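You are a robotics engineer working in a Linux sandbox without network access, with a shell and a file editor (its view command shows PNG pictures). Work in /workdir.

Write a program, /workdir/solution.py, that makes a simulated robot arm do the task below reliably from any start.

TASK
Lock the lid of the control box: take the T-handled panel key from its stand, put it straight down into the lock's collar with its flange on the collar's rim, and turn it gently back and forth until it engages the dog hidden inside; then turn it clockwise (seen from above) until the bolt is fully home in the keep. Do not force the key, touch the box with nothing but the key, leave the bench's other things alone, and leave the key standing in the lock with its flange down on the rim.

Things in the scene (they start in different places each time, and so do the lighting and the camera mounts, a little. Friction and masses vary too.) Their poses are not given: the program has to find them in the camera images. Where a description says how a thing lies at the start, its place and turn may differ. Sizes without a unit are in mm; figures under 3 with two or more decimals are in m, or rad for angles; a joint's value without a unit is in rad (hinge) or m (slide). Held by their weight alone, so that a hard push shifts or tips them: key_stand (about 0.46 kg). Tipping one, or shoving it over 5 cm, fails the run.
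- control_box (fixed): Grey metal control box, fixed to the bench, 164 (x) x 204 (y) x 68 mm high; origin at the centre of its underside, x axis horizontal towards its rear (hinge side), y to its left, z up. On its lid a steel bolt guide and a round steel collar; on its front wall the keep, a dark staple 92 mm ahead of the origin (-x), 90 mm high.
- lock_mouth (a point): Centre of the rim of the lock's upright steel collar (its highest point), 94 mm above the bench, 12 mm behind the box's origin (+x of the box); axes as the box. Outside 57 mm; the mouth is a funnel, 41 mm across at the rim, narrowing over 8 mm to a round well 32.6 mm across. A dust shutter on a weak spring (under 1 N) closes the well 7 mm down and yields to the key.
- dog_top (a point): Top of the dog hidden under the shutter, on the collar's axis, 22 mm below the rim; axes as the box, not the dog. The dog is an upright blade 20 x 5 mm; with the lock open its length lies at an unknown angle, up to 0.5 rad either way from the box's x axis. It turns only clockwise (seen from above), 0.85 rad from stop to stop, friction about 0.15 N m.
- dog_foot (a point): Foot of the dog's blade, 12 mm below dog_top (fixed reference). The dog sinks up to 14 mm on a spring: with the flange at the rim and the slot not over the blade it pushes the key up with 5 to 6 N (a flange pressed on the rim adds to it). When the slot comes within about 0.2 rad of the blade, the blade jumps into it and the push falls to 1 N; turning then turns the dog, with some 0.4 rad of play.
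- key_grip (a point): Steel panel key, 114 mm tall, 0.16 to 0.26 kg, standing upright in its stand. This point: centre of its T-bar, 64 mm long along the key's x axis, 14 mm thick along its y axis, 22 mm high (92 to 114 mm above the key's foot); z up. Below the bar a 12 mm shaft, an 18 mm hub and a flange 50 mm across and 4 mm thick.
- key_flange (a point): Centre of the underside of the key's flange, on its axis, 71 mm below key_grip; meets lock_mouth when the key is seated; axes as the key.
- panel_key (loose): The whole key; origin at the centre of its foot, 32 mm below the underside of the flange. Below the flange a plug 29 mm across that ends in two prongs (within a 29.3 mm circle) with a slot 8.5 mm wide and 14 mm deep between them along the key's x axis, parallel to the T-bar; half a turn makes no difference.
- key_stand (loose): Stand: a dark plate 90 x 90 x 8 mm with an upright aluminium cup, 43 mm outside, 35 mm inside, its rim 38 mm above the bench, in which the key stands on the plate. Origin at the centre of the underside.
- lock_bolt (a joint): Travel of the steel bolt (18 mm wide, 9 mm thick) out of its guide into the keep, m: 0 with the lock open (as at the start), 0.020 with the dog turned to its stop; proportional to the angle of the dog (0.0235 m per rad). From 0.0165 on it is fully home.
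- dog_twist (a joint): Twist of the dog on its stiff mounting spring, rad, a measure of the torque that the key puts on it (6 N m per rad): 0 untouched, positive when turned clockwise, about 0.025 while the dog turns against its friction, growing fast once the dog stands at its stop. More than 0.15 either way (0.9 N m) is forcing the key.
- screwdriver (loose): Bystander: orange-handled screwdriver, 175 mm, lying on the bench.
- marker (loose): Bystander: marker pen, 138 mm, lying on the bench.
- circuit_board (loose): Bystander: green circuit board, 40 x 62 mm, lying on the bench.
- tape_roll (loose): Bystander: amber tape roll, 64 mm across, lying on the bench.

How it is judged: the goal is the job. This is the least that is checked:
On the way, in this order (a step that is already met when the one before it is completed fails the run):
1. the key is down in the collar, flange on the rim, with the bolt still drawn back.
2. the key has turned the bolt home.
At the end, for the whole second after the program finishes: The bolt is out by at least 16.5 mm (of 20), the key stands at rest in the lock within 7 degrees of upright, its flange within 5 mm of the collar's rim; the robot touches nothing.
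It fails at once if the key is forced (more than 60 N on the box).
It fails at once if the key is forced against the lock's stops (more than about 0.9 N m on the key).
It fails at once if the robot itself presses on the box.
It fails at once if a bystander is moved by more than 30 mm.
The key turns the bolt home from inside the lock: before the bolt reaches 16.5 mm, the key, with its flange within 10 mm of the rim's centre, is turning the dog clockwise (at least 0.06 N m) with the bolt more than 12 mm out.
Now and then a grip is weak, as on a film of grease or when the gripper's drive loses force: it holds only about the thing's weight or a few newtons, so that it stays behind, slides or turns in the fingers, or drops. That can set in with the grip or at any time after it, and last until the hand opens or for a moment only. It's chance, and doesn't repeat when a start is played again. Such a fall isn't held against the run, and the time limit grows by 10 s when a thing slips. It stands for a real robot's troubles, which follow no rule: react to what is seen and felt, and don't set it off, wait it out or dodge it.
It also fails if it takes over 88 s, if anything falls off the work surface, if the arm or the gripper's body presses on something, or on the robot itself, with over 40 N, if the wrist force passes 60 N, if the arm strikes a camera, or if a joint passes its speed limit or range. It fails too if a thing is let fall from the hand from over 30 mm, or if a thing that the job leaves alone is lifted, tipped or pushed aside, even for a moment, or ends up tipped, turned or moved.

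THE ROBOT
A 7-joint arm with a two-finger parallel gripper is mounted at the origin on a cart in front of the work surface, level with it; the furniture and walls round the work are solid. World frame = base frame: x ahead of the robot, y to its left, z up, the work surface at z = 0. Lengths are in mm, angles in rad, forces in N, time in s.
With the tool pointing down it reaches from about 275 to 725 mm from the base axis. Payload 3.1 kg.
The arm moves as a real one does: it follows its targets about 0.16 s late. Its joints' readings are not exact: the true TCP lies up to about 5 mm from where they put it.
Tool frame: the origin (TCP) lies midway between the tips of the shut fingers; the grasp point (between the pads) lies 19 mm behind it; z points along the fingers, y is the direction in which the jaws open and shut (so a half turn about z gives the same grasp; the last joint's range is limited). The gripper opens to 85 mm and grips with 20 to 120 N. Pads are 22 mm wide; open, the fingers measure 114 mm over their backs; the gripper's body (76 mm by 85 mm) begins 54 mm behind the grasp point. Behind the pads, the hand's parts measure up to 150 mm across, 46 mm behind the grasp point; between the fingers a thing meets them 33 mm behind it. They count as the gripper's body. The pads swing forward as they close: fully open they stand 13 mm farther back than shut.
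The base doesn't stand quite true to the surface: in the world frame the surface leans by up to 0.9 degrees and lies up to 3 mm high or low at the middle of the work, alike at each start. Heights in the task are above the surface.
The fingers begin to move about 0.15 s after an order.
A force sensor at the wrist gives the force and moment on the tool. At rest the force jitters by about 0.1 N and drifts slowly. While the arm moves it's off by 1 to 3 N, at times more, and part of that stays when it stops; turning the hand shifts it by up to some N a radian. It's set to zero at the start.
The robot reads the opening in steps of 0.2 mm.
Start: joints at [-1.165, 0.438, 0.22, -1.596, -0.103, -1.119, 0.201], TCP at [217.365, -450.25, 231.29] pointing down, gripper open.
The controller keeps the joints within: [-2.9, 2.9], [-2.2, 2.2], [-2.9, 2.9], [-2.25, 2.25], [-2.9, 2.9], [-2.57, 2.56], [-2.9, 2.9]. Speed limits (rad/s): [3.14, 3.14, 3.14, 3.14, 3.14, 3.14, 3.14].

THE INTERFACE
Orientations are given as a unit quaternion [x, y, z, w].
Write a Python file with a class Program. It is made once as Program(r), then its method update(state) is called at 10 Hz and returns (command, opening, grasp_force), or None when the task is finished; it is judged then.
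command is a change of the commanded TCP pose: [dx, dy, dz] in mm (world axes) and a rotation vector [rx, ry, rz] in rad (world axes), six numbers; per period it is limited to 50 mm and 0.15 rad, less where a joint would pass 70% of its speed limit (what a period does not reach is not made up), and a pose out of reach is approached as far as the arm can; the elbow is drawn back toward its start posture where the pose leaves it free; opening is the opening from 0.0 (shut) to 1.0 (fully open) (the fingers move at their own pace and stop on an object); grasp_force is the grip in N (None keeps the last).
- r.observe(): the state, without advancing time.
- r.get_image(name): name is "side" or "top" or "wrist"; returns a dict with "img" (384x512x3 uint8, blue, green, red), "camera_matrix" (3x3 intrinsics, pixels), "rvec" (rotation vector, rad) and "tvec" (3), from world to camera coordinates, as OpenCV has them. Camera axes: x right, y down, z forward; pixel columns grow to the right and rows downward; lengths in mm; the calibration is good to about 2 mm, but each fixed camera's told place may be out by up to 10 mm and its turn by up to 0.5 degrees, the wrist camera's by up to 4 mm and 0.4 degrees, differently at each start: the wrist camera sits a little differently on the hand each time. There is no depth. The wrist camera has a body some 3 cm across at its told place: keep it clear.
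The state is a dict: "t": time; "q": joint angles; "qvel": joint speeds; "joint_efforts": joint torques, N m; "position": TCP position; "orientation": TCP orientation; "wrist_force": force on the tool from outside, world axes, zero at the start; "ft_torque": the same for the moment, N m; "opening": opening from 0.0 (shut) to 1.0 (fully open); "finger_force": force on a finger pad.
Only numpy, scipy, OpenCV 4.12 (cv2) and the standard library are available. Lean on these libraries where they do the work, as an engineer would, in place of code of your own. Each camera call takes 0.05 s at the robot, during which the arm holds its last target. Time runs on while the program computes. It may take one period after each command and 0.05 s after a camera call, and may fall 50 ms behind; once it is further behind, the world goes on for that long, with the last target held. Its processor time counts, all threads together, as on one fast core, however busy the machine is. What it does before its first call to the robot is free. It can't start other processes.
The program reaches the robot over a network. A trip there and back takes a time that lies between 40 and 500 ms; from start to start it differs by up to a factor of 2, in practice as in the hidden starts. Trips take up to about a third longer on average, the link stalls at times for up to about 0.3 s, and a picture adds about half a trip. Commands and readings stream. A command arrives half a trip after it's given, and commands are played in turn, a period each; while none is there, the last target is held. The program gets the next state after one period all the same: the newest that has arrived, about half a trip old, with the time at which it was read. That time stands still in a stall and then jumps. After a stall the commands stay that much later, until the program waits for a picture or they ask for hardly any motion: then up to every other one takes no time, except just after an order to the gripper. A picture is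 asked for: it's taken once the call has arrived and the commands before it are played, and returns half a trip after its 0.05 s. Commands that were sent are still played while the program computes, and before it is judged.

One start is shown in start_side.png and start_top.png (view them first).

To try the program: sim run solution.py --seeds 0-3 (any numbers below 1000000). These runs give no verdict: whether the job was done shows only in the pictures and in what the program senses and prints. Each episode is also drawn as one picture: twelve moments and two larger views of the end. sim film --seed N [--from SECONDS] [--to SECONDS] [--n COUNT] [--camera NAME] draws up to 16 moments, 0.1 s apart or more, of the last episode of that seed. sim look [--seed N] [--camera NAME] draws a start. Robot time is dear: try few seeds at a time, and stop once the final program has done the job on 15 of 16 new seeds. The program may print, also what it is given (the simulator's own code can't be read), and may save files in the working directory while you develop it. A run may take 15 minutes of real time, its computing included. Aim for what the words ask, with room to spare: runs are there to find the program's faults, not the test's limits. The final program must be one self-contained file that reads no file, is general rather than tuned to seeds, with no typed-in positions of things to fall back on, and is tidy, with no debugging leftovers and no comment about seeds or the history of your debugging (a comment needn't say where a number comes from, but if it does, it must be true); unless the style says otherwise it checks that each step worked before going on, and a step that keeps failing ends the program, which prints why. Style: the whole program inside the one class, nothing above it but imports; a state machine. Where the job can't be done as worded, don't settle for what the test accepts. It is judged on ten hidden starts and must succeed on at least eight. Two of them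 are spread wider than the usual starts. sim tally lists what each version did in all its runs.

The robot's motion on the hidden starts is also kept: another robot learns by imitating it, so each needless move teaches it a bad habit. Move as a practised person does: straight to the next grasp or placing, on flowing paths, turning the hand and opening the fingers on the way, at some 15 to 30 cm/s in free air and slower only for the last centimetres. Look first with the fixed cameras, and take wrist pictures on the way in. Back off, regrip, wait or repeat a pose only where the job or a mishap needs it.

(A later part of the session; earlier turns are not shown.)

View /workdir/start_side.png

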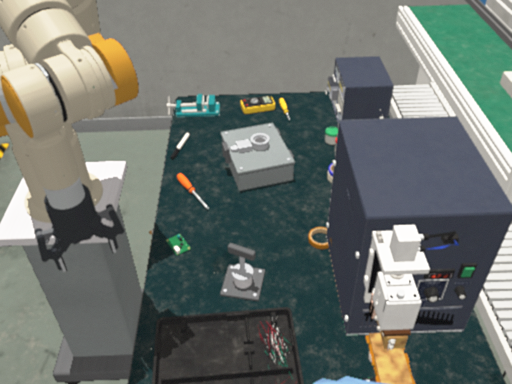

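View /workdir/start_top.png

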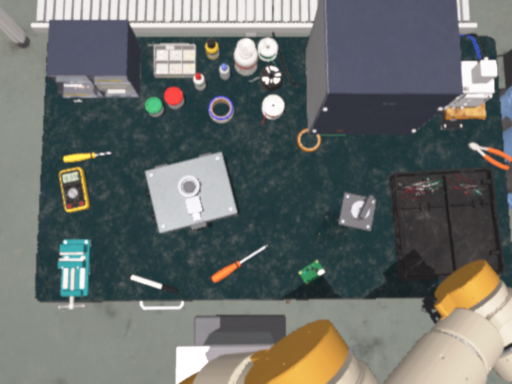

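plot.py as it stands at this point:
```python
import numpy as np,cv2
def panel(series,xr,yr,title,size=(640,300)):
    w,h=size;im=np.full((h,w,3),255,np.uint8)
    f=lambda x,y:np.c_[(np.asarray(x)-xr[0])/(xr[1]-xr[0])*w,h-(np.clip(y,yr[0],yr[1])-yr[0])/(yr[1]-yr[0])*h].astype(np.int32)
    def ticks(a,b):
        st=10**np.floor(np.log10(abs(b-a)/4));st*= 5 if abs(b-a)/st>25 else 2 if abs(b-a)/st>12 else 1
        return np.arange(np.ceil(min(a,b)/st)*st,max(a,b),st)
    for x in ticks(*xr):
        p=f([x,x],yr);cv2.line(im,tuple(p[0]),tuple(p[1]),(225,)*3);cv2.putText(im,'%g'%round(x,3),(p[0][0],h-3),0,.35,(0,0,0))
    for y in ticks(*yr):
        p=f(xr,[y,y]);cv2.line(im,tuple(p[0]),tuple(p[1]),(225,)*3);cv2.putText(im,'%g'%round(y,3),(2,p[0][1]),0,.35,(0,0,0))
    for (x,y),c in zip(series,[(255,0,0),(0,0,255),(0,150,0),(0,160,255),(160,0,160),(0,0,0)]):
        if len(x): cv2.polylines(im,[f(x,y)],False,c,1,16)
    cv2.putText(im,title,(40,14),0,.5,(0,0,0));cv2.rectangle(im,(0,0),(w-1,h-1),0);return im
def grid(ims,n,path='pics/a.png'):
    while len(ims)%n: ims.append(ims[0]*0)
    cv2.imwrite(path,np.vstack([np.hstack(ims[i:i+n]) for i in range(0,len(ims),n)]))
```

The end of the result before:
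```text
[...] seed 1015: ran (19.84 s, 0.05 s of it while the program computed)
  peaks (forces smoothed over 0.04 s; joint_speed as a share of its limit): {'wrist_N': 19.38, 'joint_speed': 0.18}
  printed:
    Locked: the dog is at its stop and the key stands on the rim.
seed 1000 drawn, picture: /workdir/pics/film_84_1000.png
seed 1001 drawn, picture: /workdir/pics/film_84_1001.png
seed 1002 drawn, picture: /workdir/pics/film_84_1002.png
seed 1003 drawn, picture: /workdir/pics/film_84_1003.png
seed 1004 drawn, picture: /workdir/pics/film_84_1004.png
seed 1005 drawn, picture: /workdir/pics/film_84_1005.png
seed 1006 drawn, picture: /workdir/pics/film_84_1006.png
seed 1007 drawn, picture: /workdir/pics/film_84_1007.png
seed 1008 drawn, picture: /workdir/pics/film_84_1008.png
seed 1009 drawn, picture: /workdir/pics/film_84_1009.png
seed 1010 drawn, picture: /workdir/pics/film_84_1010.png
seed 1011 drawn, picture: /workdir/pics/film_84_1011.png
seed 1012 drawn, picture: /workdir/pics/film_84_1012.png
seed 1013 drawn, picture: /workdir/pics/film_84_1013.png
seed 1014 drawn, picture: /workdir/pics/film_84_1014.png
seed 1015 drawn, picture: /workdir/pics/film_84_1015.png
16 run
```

```bash
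cd /workdir; python3 - <<'E'
import cv2,numpy as np
from plot import grid
grid([cv2.resize(cv2.imread(f'pics/film_84_{s}.png')[675:],(800,300),interpolation=cv2.INTER_AREA) for s in range(1000,1016)],3)
grid([cv2.imread(f'pics/film_84_{s}.png') for s in (1001,1004)],2,'pics/b.png')
E
sim film --seed 1001 --from 8 --to 16 --n 16 --camera wrist; sim tally | tail -25
```

View /workdir/pics/a.png

View /workdir/pics/b.png

```text
picture: /workdir/pics/part_3_1001.png
versions 1-1: 8 runs
version 2, probe.py: 2 runs, on seeds 0,4; peak wrist force 1 N, highest fall 0 mm, largest shift of a thing to be left alone 0 mm
version 3, dev.py: 1 runs, on seeds 0; peak wrist force 47 N, highest fall 3 mm, largest shift of a thing to be left alone 2 mm
version 4, dev.py: 1 runs, on seeds 0; peak wrist force 27 N, highest fall 0 mm, largest shift of a thing to be left alone 0 mm
version 5, dev.py: 6 runs, on seeds 1-6; peak wrist force 33 N, highest fall 0 mm, largest shift of a thing to be left alone 0 mm
version 6, dev.py: 12 runs, on seeds 3-14; peak wrist force 31 N, highest fall 1 mm, largest shift of a thing to be left alone 3 mm
version 7, dev.py: 8 runs, on seeds 0-7; peak wrist force 60 N, highest fall 49 mm, largest shift of a thing to be left alone 3 mm
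version 8, dev.py: 9 runs, on seeds 0-1,4-5,7,100,111,132,175; peak wrist force 60 N, highest fall 27 mm, largest shift of a thing to be left alone 2 mm
version 9, dev.py: 1 runs, on seeds 7; peak wrist force 60 N, highest fall 6 mm, largest shift of a thing to be left alone 0 mm
version 10, dev.py: 12 runs, on seeds 200-211; peak wrist force 36 N, highest fall 1 mm, largest shift of a thing to be left alone 1 mm
version 11, dev.py: 5 runs, on seeds 2,5,7,209,211; peak wrist force 51 N, highest fall 6 mm, largest shift of a thing to be left alone 0 mm
version 12, dev.py: 3 runs, on seeds 4-5,8; peak wrist force 32 N, highest fall 0 mm, largest shift of a thing to be left alone 3 mm
version 13, solution.py as it stands: 16 runs, on seeds 1000-1015; peak wrist force 26 N, highest fall 1 mm, largest shift of a thing to be left alone 0 mm
```

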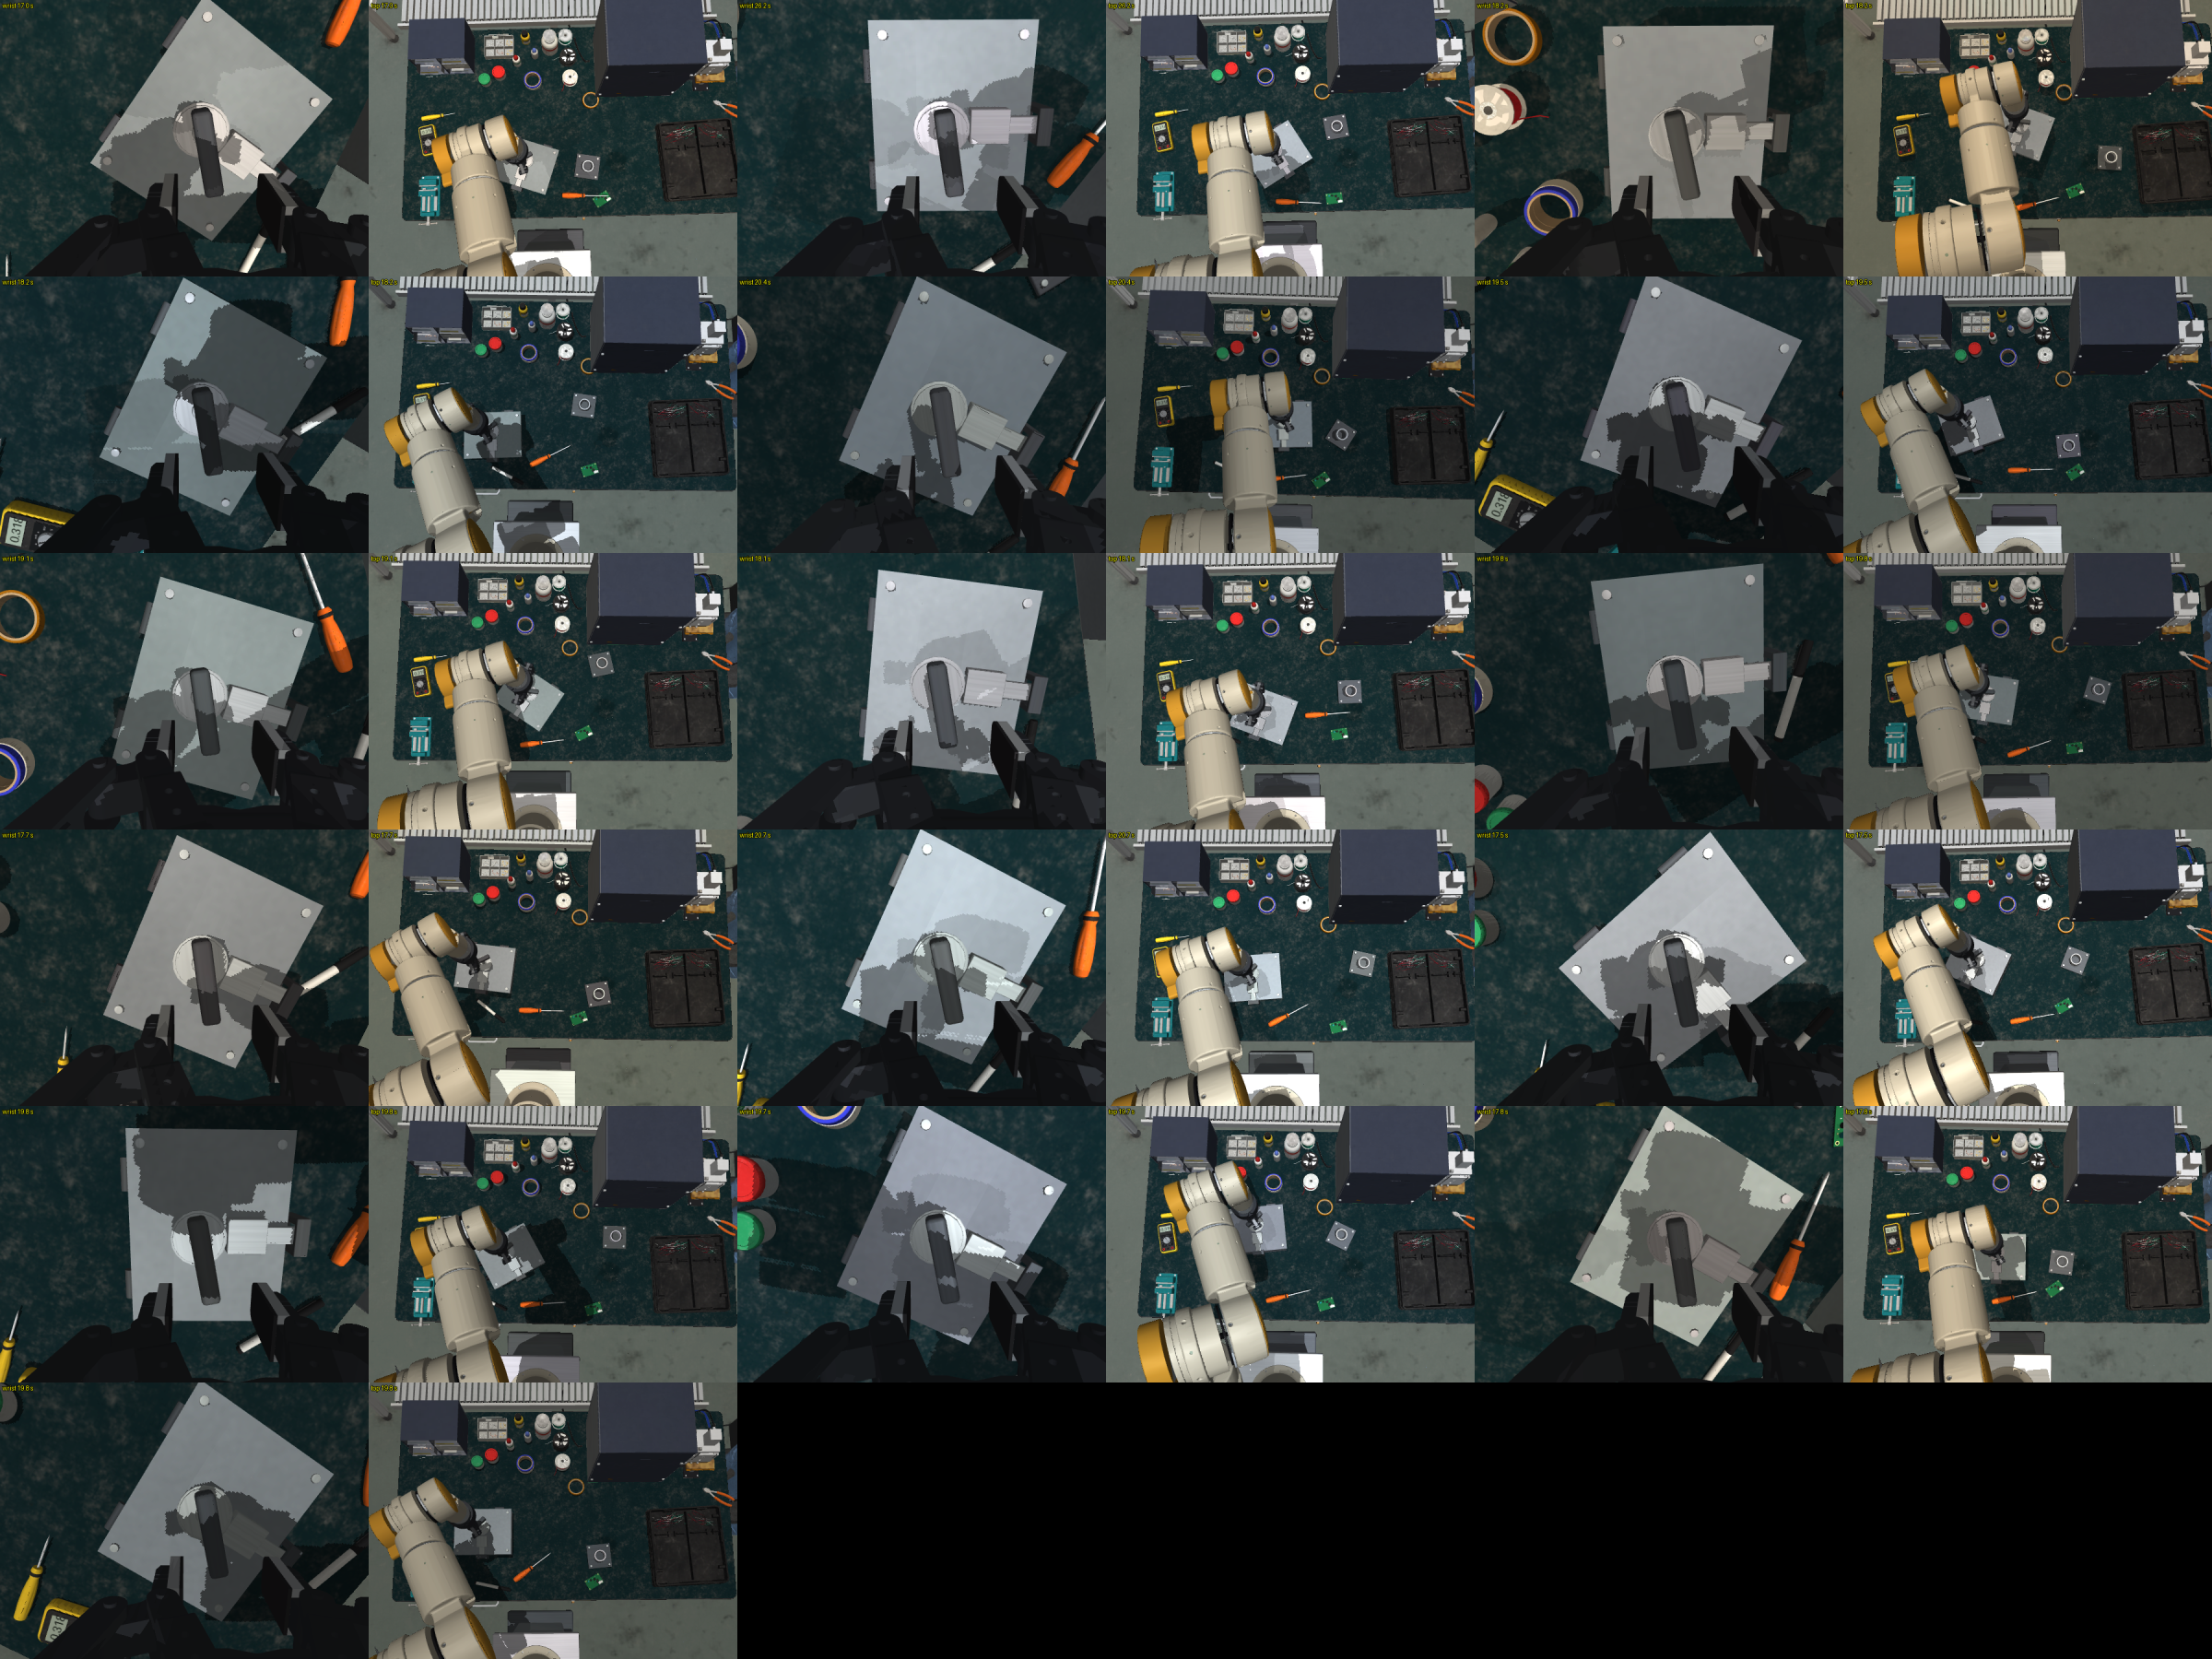

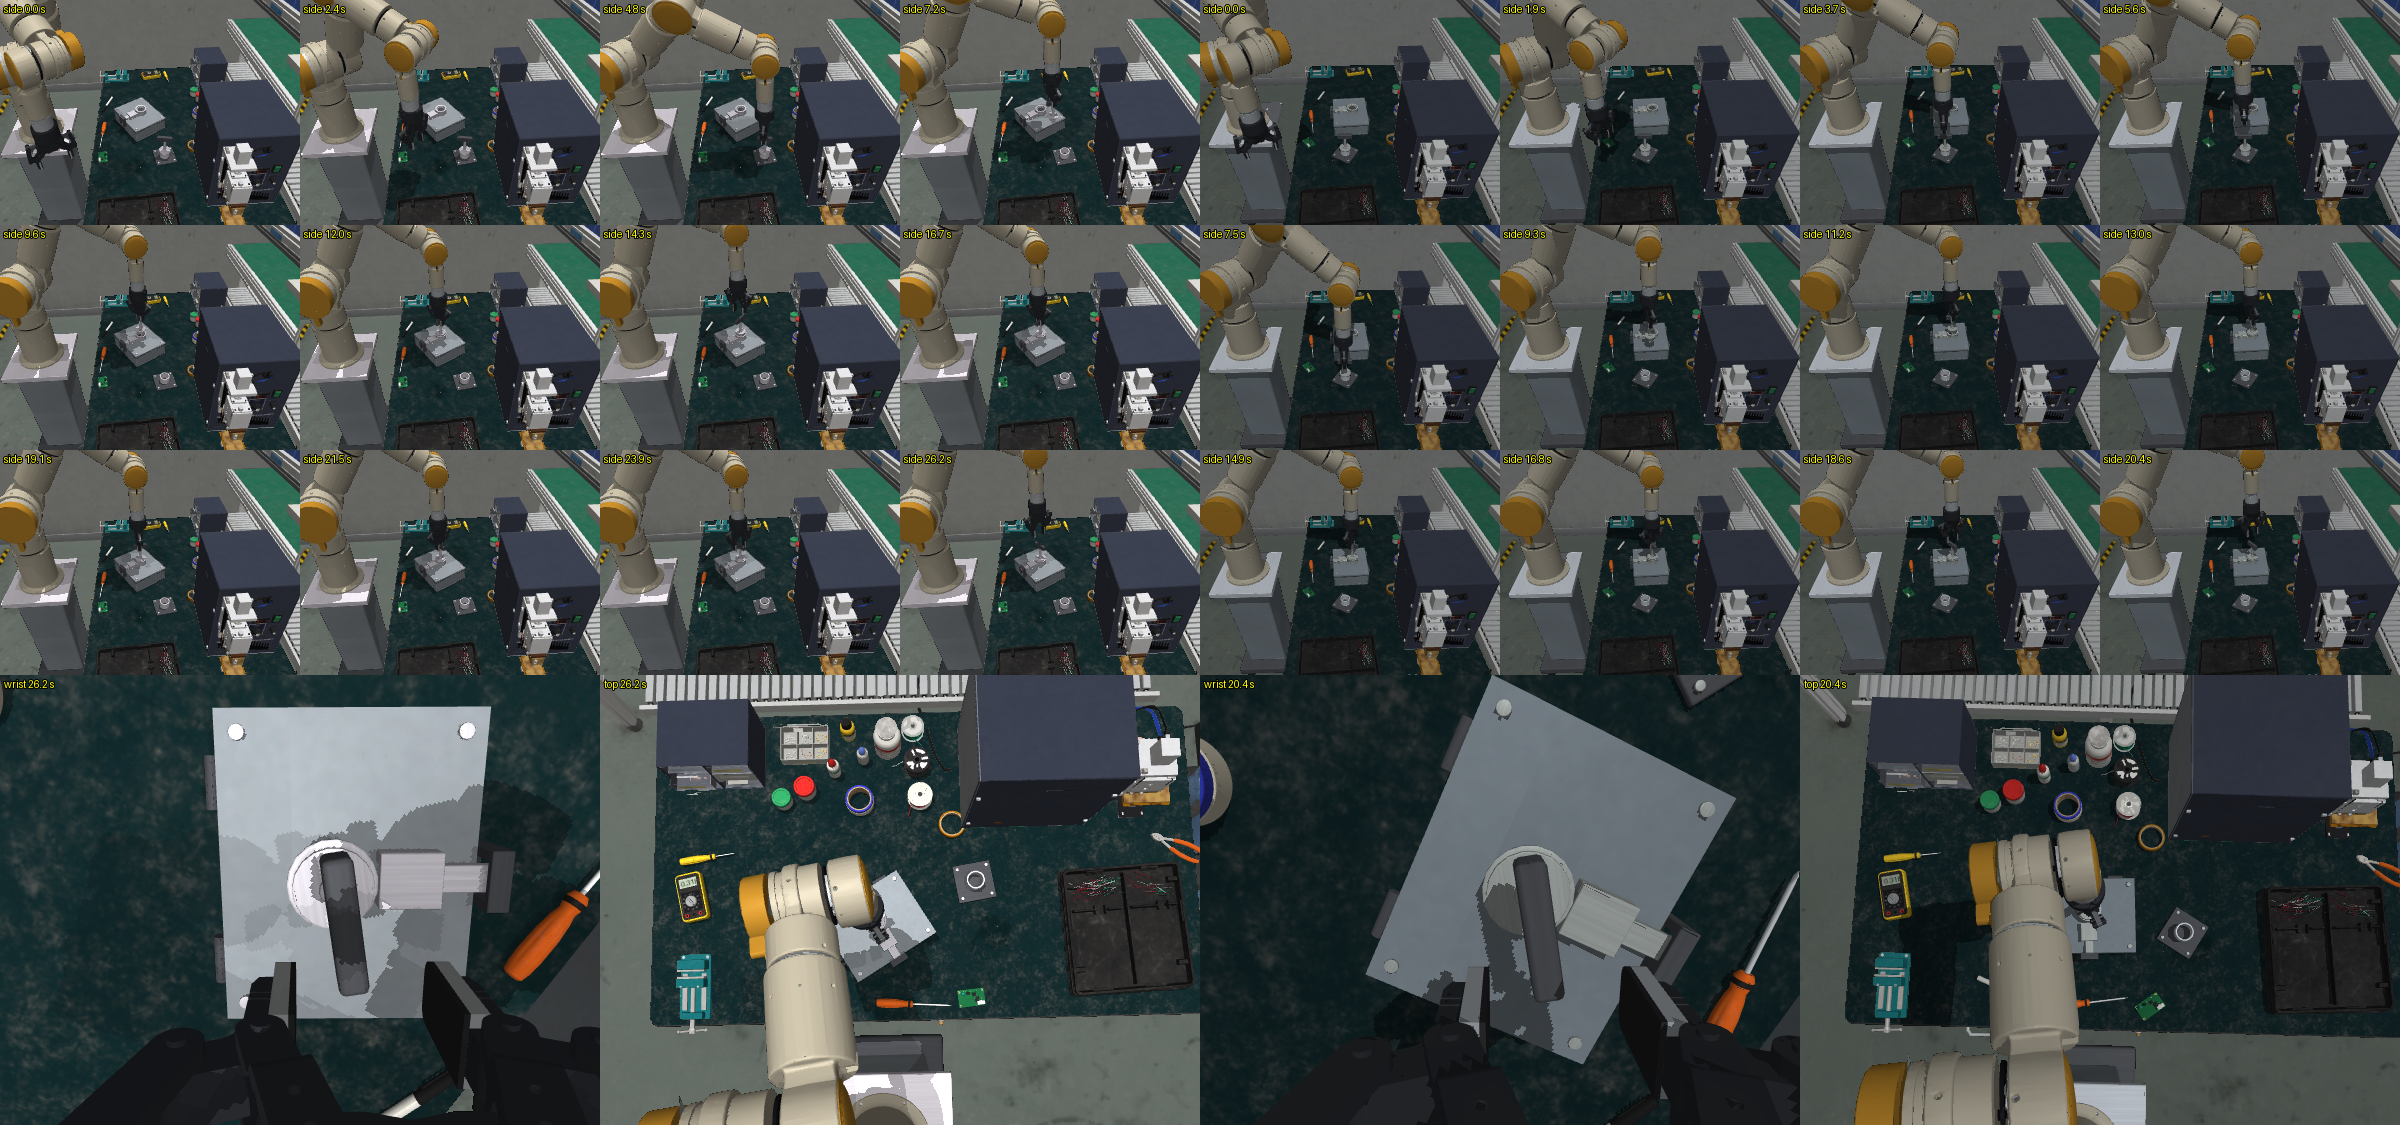

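```bash
cd /workdir; python3 - <<'E'
import pickle,numpy as np
np.set_printoptions(precision=1,suppress=True,linewidth=200)
for i in (34829,37254,43595):
    log=pickle.load(open(f'data/run_{i}.pkl','rb'))[0];c=[k for k,l in enumerate(log) if l['phase']=='carry'][0];print(i)
    for l in log[c-3:c+13]:print('%.2f'%l['st']['t'],(l['hand']@log[c]['held']-log[c]['key'])[:3,3],l['st']['wrist_force']-log[c-4]['st']['wrist_force'],np.round(100*(l['st']['ft_torque']-log[c-4]['st']['ft_torque']))[:2])
E
```

View /workdir/pics/part_3_1001.png

```text
34829
5.14 [-1.6  0.5 -1. ] [0.2 0.2 0.1] [2. 0.]
5.24 [-0.5  0.  -0.1] [ 0.6 -0.3  0.2] [ 0. -2.]
5.33 [-0.2 -0.   0.1] [ 0.6 -0.6  0.7] [-2. -0.]
5.42 [0. 0. 0.] [-0.2 -0.6  0.3] [-5.  7.]
5.53 [ 0.1 -0.1 -0. ] [-0.4 -0.4  1.5] [-0.  9.]
5.64 [ 0.3 -0.1 -0. ] [-0.4 -0.2  1.6] [-4. 13.]
5.74 [ 0.5  0.  -0. ] [-0.3 -0.7  1.4] [-7. 11.]
5.83 [ 0.6  0.1 -0. ] [ 0.2 -0.8  0.7] [-10.   4.]
5.94 [-0.5  0.3  0. ] [ 1.9 -0.1  1.3] [  0. -42.]
6.03 [-3.8  0.1  3. ] [-0.1 -1.6 -4.3] [ 4. 38.]
6.12 [-1.8  2.9 15.9] [-0.1 -0.2 -3.7] [15. 19.]
6.24 [-0.2  3.1 38. ] [-0.2 -0.7 -2.2] [ 6. 17.]
6.34 [-0.7  3.5 59.9] [-0.6 -0.8 -3.1] [ 1. 19.]
6.44 [-1.8  8.  84.2] [-0.2 -1.4 -3.1] [-1. 24.]
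6.52 [ -1.6  15.7 101.9] [ 2.6  0.5 -0.3] [ 5. -6.]
6.60 [ -6.4  26.9 113.8] [ 0.8 -1.8 -0.3] [-16.   6.]
37254
4.77 [-1.3 -0.3 -0.1] [-0.8 -0.5  0.1] [1. 1.]
4.86 [-1.6 -0.  -0.3] [-0.4 -0.   0.1] [-1.  1.]
4.95 [-0.5 -0.  -0. ] [-0.6  0.1  0. ] [1. 1.]
5.04 [0. 0. 0.] [-0.3 -0.1  1. ] [-1.  5.]
5.17 [ 0.2 -0.  -0. ] [-1.1 -0.3  2. ] [ 0. 21.]
5.26 [0.4 0.  0. ] [-0.7 -0.4  1.7] [-1. 19.]
5.36 [0.9 0.3 0.2] [-0.7  0.2 -2.1] [0. 7.]
5.47 [-0.9  0.9  2. ] [-0.7  0.2 -4.2] [1. 7.]
5.57 [-1.4  0.8 11.4] [ 0.2 -0.8 -3.2] [-0.  0.]
5.66 [-0.9  0.2 25. ] [-0.9 -0.9 -3.1] [-3. -1.]
5.76 [-0.9  1.  43.6] [-0.8  0.3 -2.6] [1. 3.]
5.86 [ 1.   2.3 66.4] [-1.3 -1.5 -0.4] [-4. 10.]
5.96 [ 8.3  5.4 89.3] [-2.2 -2.1  0.5] [-14.  13.]
6.05 [ 21.6  14.5 104.2] [-0.1 -2.3 -0.9] [-11.   4.]
6.17 [ 44.   33.2 114.6] [ 0.3  0.1 -0.3] [ 3. -1.]
6.26 [ 61.4  47.7 115.7] [-0.9 -0.1 -2.1] [-3.  3.]
43595
3.98 [0.5 0.2 0.3] [-0.   0.2  0.2] [ 0. -2.]
4.09 [0.3 0.1 0.2] [-0.4  0.4  0.1] [-0. -0.]
4.18 [0.1 0.1 0.1] [-0.2 -0.  -0.1] [1. 0.]
4.28 [0. 0. 0.] [0.3 0.5 0.3] [ 7. -7.]
4.40 [-0.1  0.1 -0. ] [0.6 0.2 4.6] [  1. -15.]
4.47 [-0.1  0.1 -0. ] [ 0.7 -0.1  6.1] [-11. -24.]
4.60 [-0.2  0.3 -0.1] [ 0.8 -0.9  6.8] [-28. -25.]
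4.69 [-1.6  1.6  0.1] [ 1.   0.1 -2.6] [ -1. -10.]
4.80 [-3.9  2.4  9.3] [-0.4  0.6 -3.2] [1. 6.]
4.90 [-1.2  2.3 25.4] [ 0.7  0.5 -1.5] [-0. -7.]
5.00 [-0.7  2.9 44.5] [-1.  -0.5 -3. ] [0. 1.]
5.10 [-0.2  4.  67.3] [-1.3 -0.3 -2.4] [-9.  1.]
5.20 [ 1.7  9.4 89.5] [ 0.2 -0.6 -0.4] [-2. -7.]
5.28 [  2.8  16.3 102. ] [-2.8  1.1 -2.5] [-2. 23.]
5.39 [  9.6  33.7 113.9] [-0.2 -1.4 -2.1] [-2. -1.]
5.51 [ 12.8  55.6 116.4] [ 0.8 -1.2 -1.9] [-1. -3.]
```

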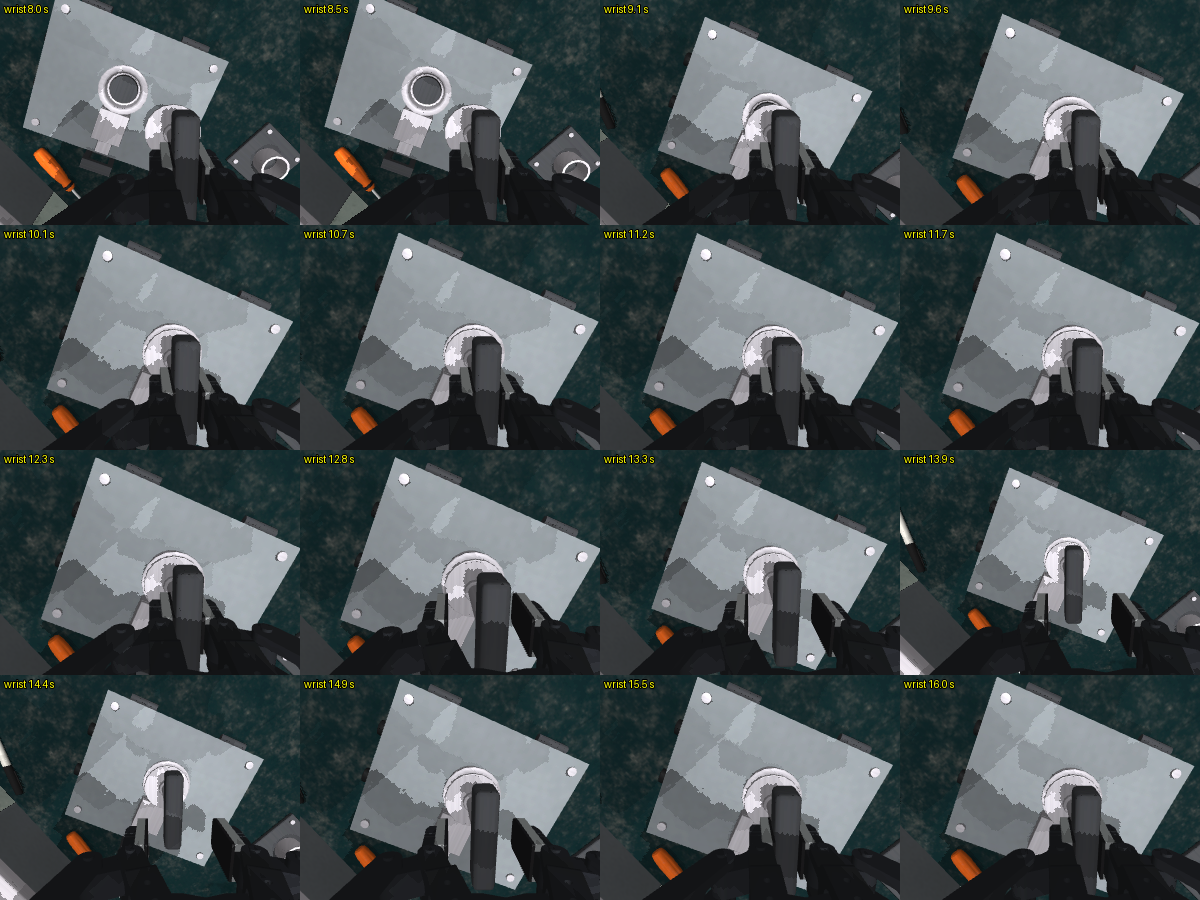

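```bash
cd /workdir && sim tally | tail -40; python3 -m py_compile solution.py && echo compiled; grep -nE "^[^ #]" solution.py; grep -niE "seed|debug|open\(" solution.py
```

```text
versions 1-1: 8 runs
version 2, probe.py: 2 runs, on seeds 0,4; peak wrist force 1 N, highest fall 0 mm, largest shift of a thing to be left alone 0 mm
version 3, dev.py: 1 runs, on seeds 0; peak wrist force 47 N, highest fall 3 mm, largest shift of a thing to be left alone 2 mm
version 4, dev.py: 1 runs, on seeds 0; peak wrist force 27 N, highest fall 0 mm, largest shift of a thing to be left alone 0 mm
version 5, dev.py: 6 runs, on seeds 1-6; peak wrist force 33 N, highest fall 0 mm, largest shift of a thing to be left alone 0 mm
version 6, dev.py: 12 runs, on seeds 3-14; peak wrist force 31 N, highest fall 1 mm, largest shift of a thing to be left alone 3 mm
version 7, dev.py: 8 runs, on seeds 0-7; peak wrist force 60 N, highest fall 49 mm, largest shift of a thing to be left alone 3 mm
version 8, dev.py: 9 runs, on seeds 0-1,4-5,7,100,111,132,175; peak wrist force 60 N, highest fall 27 mm, largest shift of a thing to be left alone 2 mm
version 9, dev.py: 1 runs, on seeds 7; peak wrist force 60 N, highest fall 6 mm, largest shift of a thing to be left alone 0 mm
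version 10, dev.py: 12 runs, on seeds 200-211; peak wrist force 36 N, highest fall 1 mm, largest shift of a thing to be left alone 1 mm
version 11, dev.py: 5 runs, on seeds 2,5,7,209,211; peak wrist force 51 N, highest fall 6 mm, largest shift of a thing to be left alone 0 mm
version 12, dev.py: 3 runs, on seeds 4-5,8; peak wrist force 32 N, highest fall 0 mm, largest shift of a thing to be left alone 3 mm
version 13, solution.py as it stands: 16 runs, on seeds 1000-1015; peak wrist force 26 N, highest fall 1 mm, largest shift of a thing to be left alone 0 mm
compiled
1:import itertools
2:from collections import Counter, deque
3:from types import SimpleNamespace
5:import cv2
6:import numpy as np
7:from scipy.spatial.transform import Rotation
10:class Program:
```

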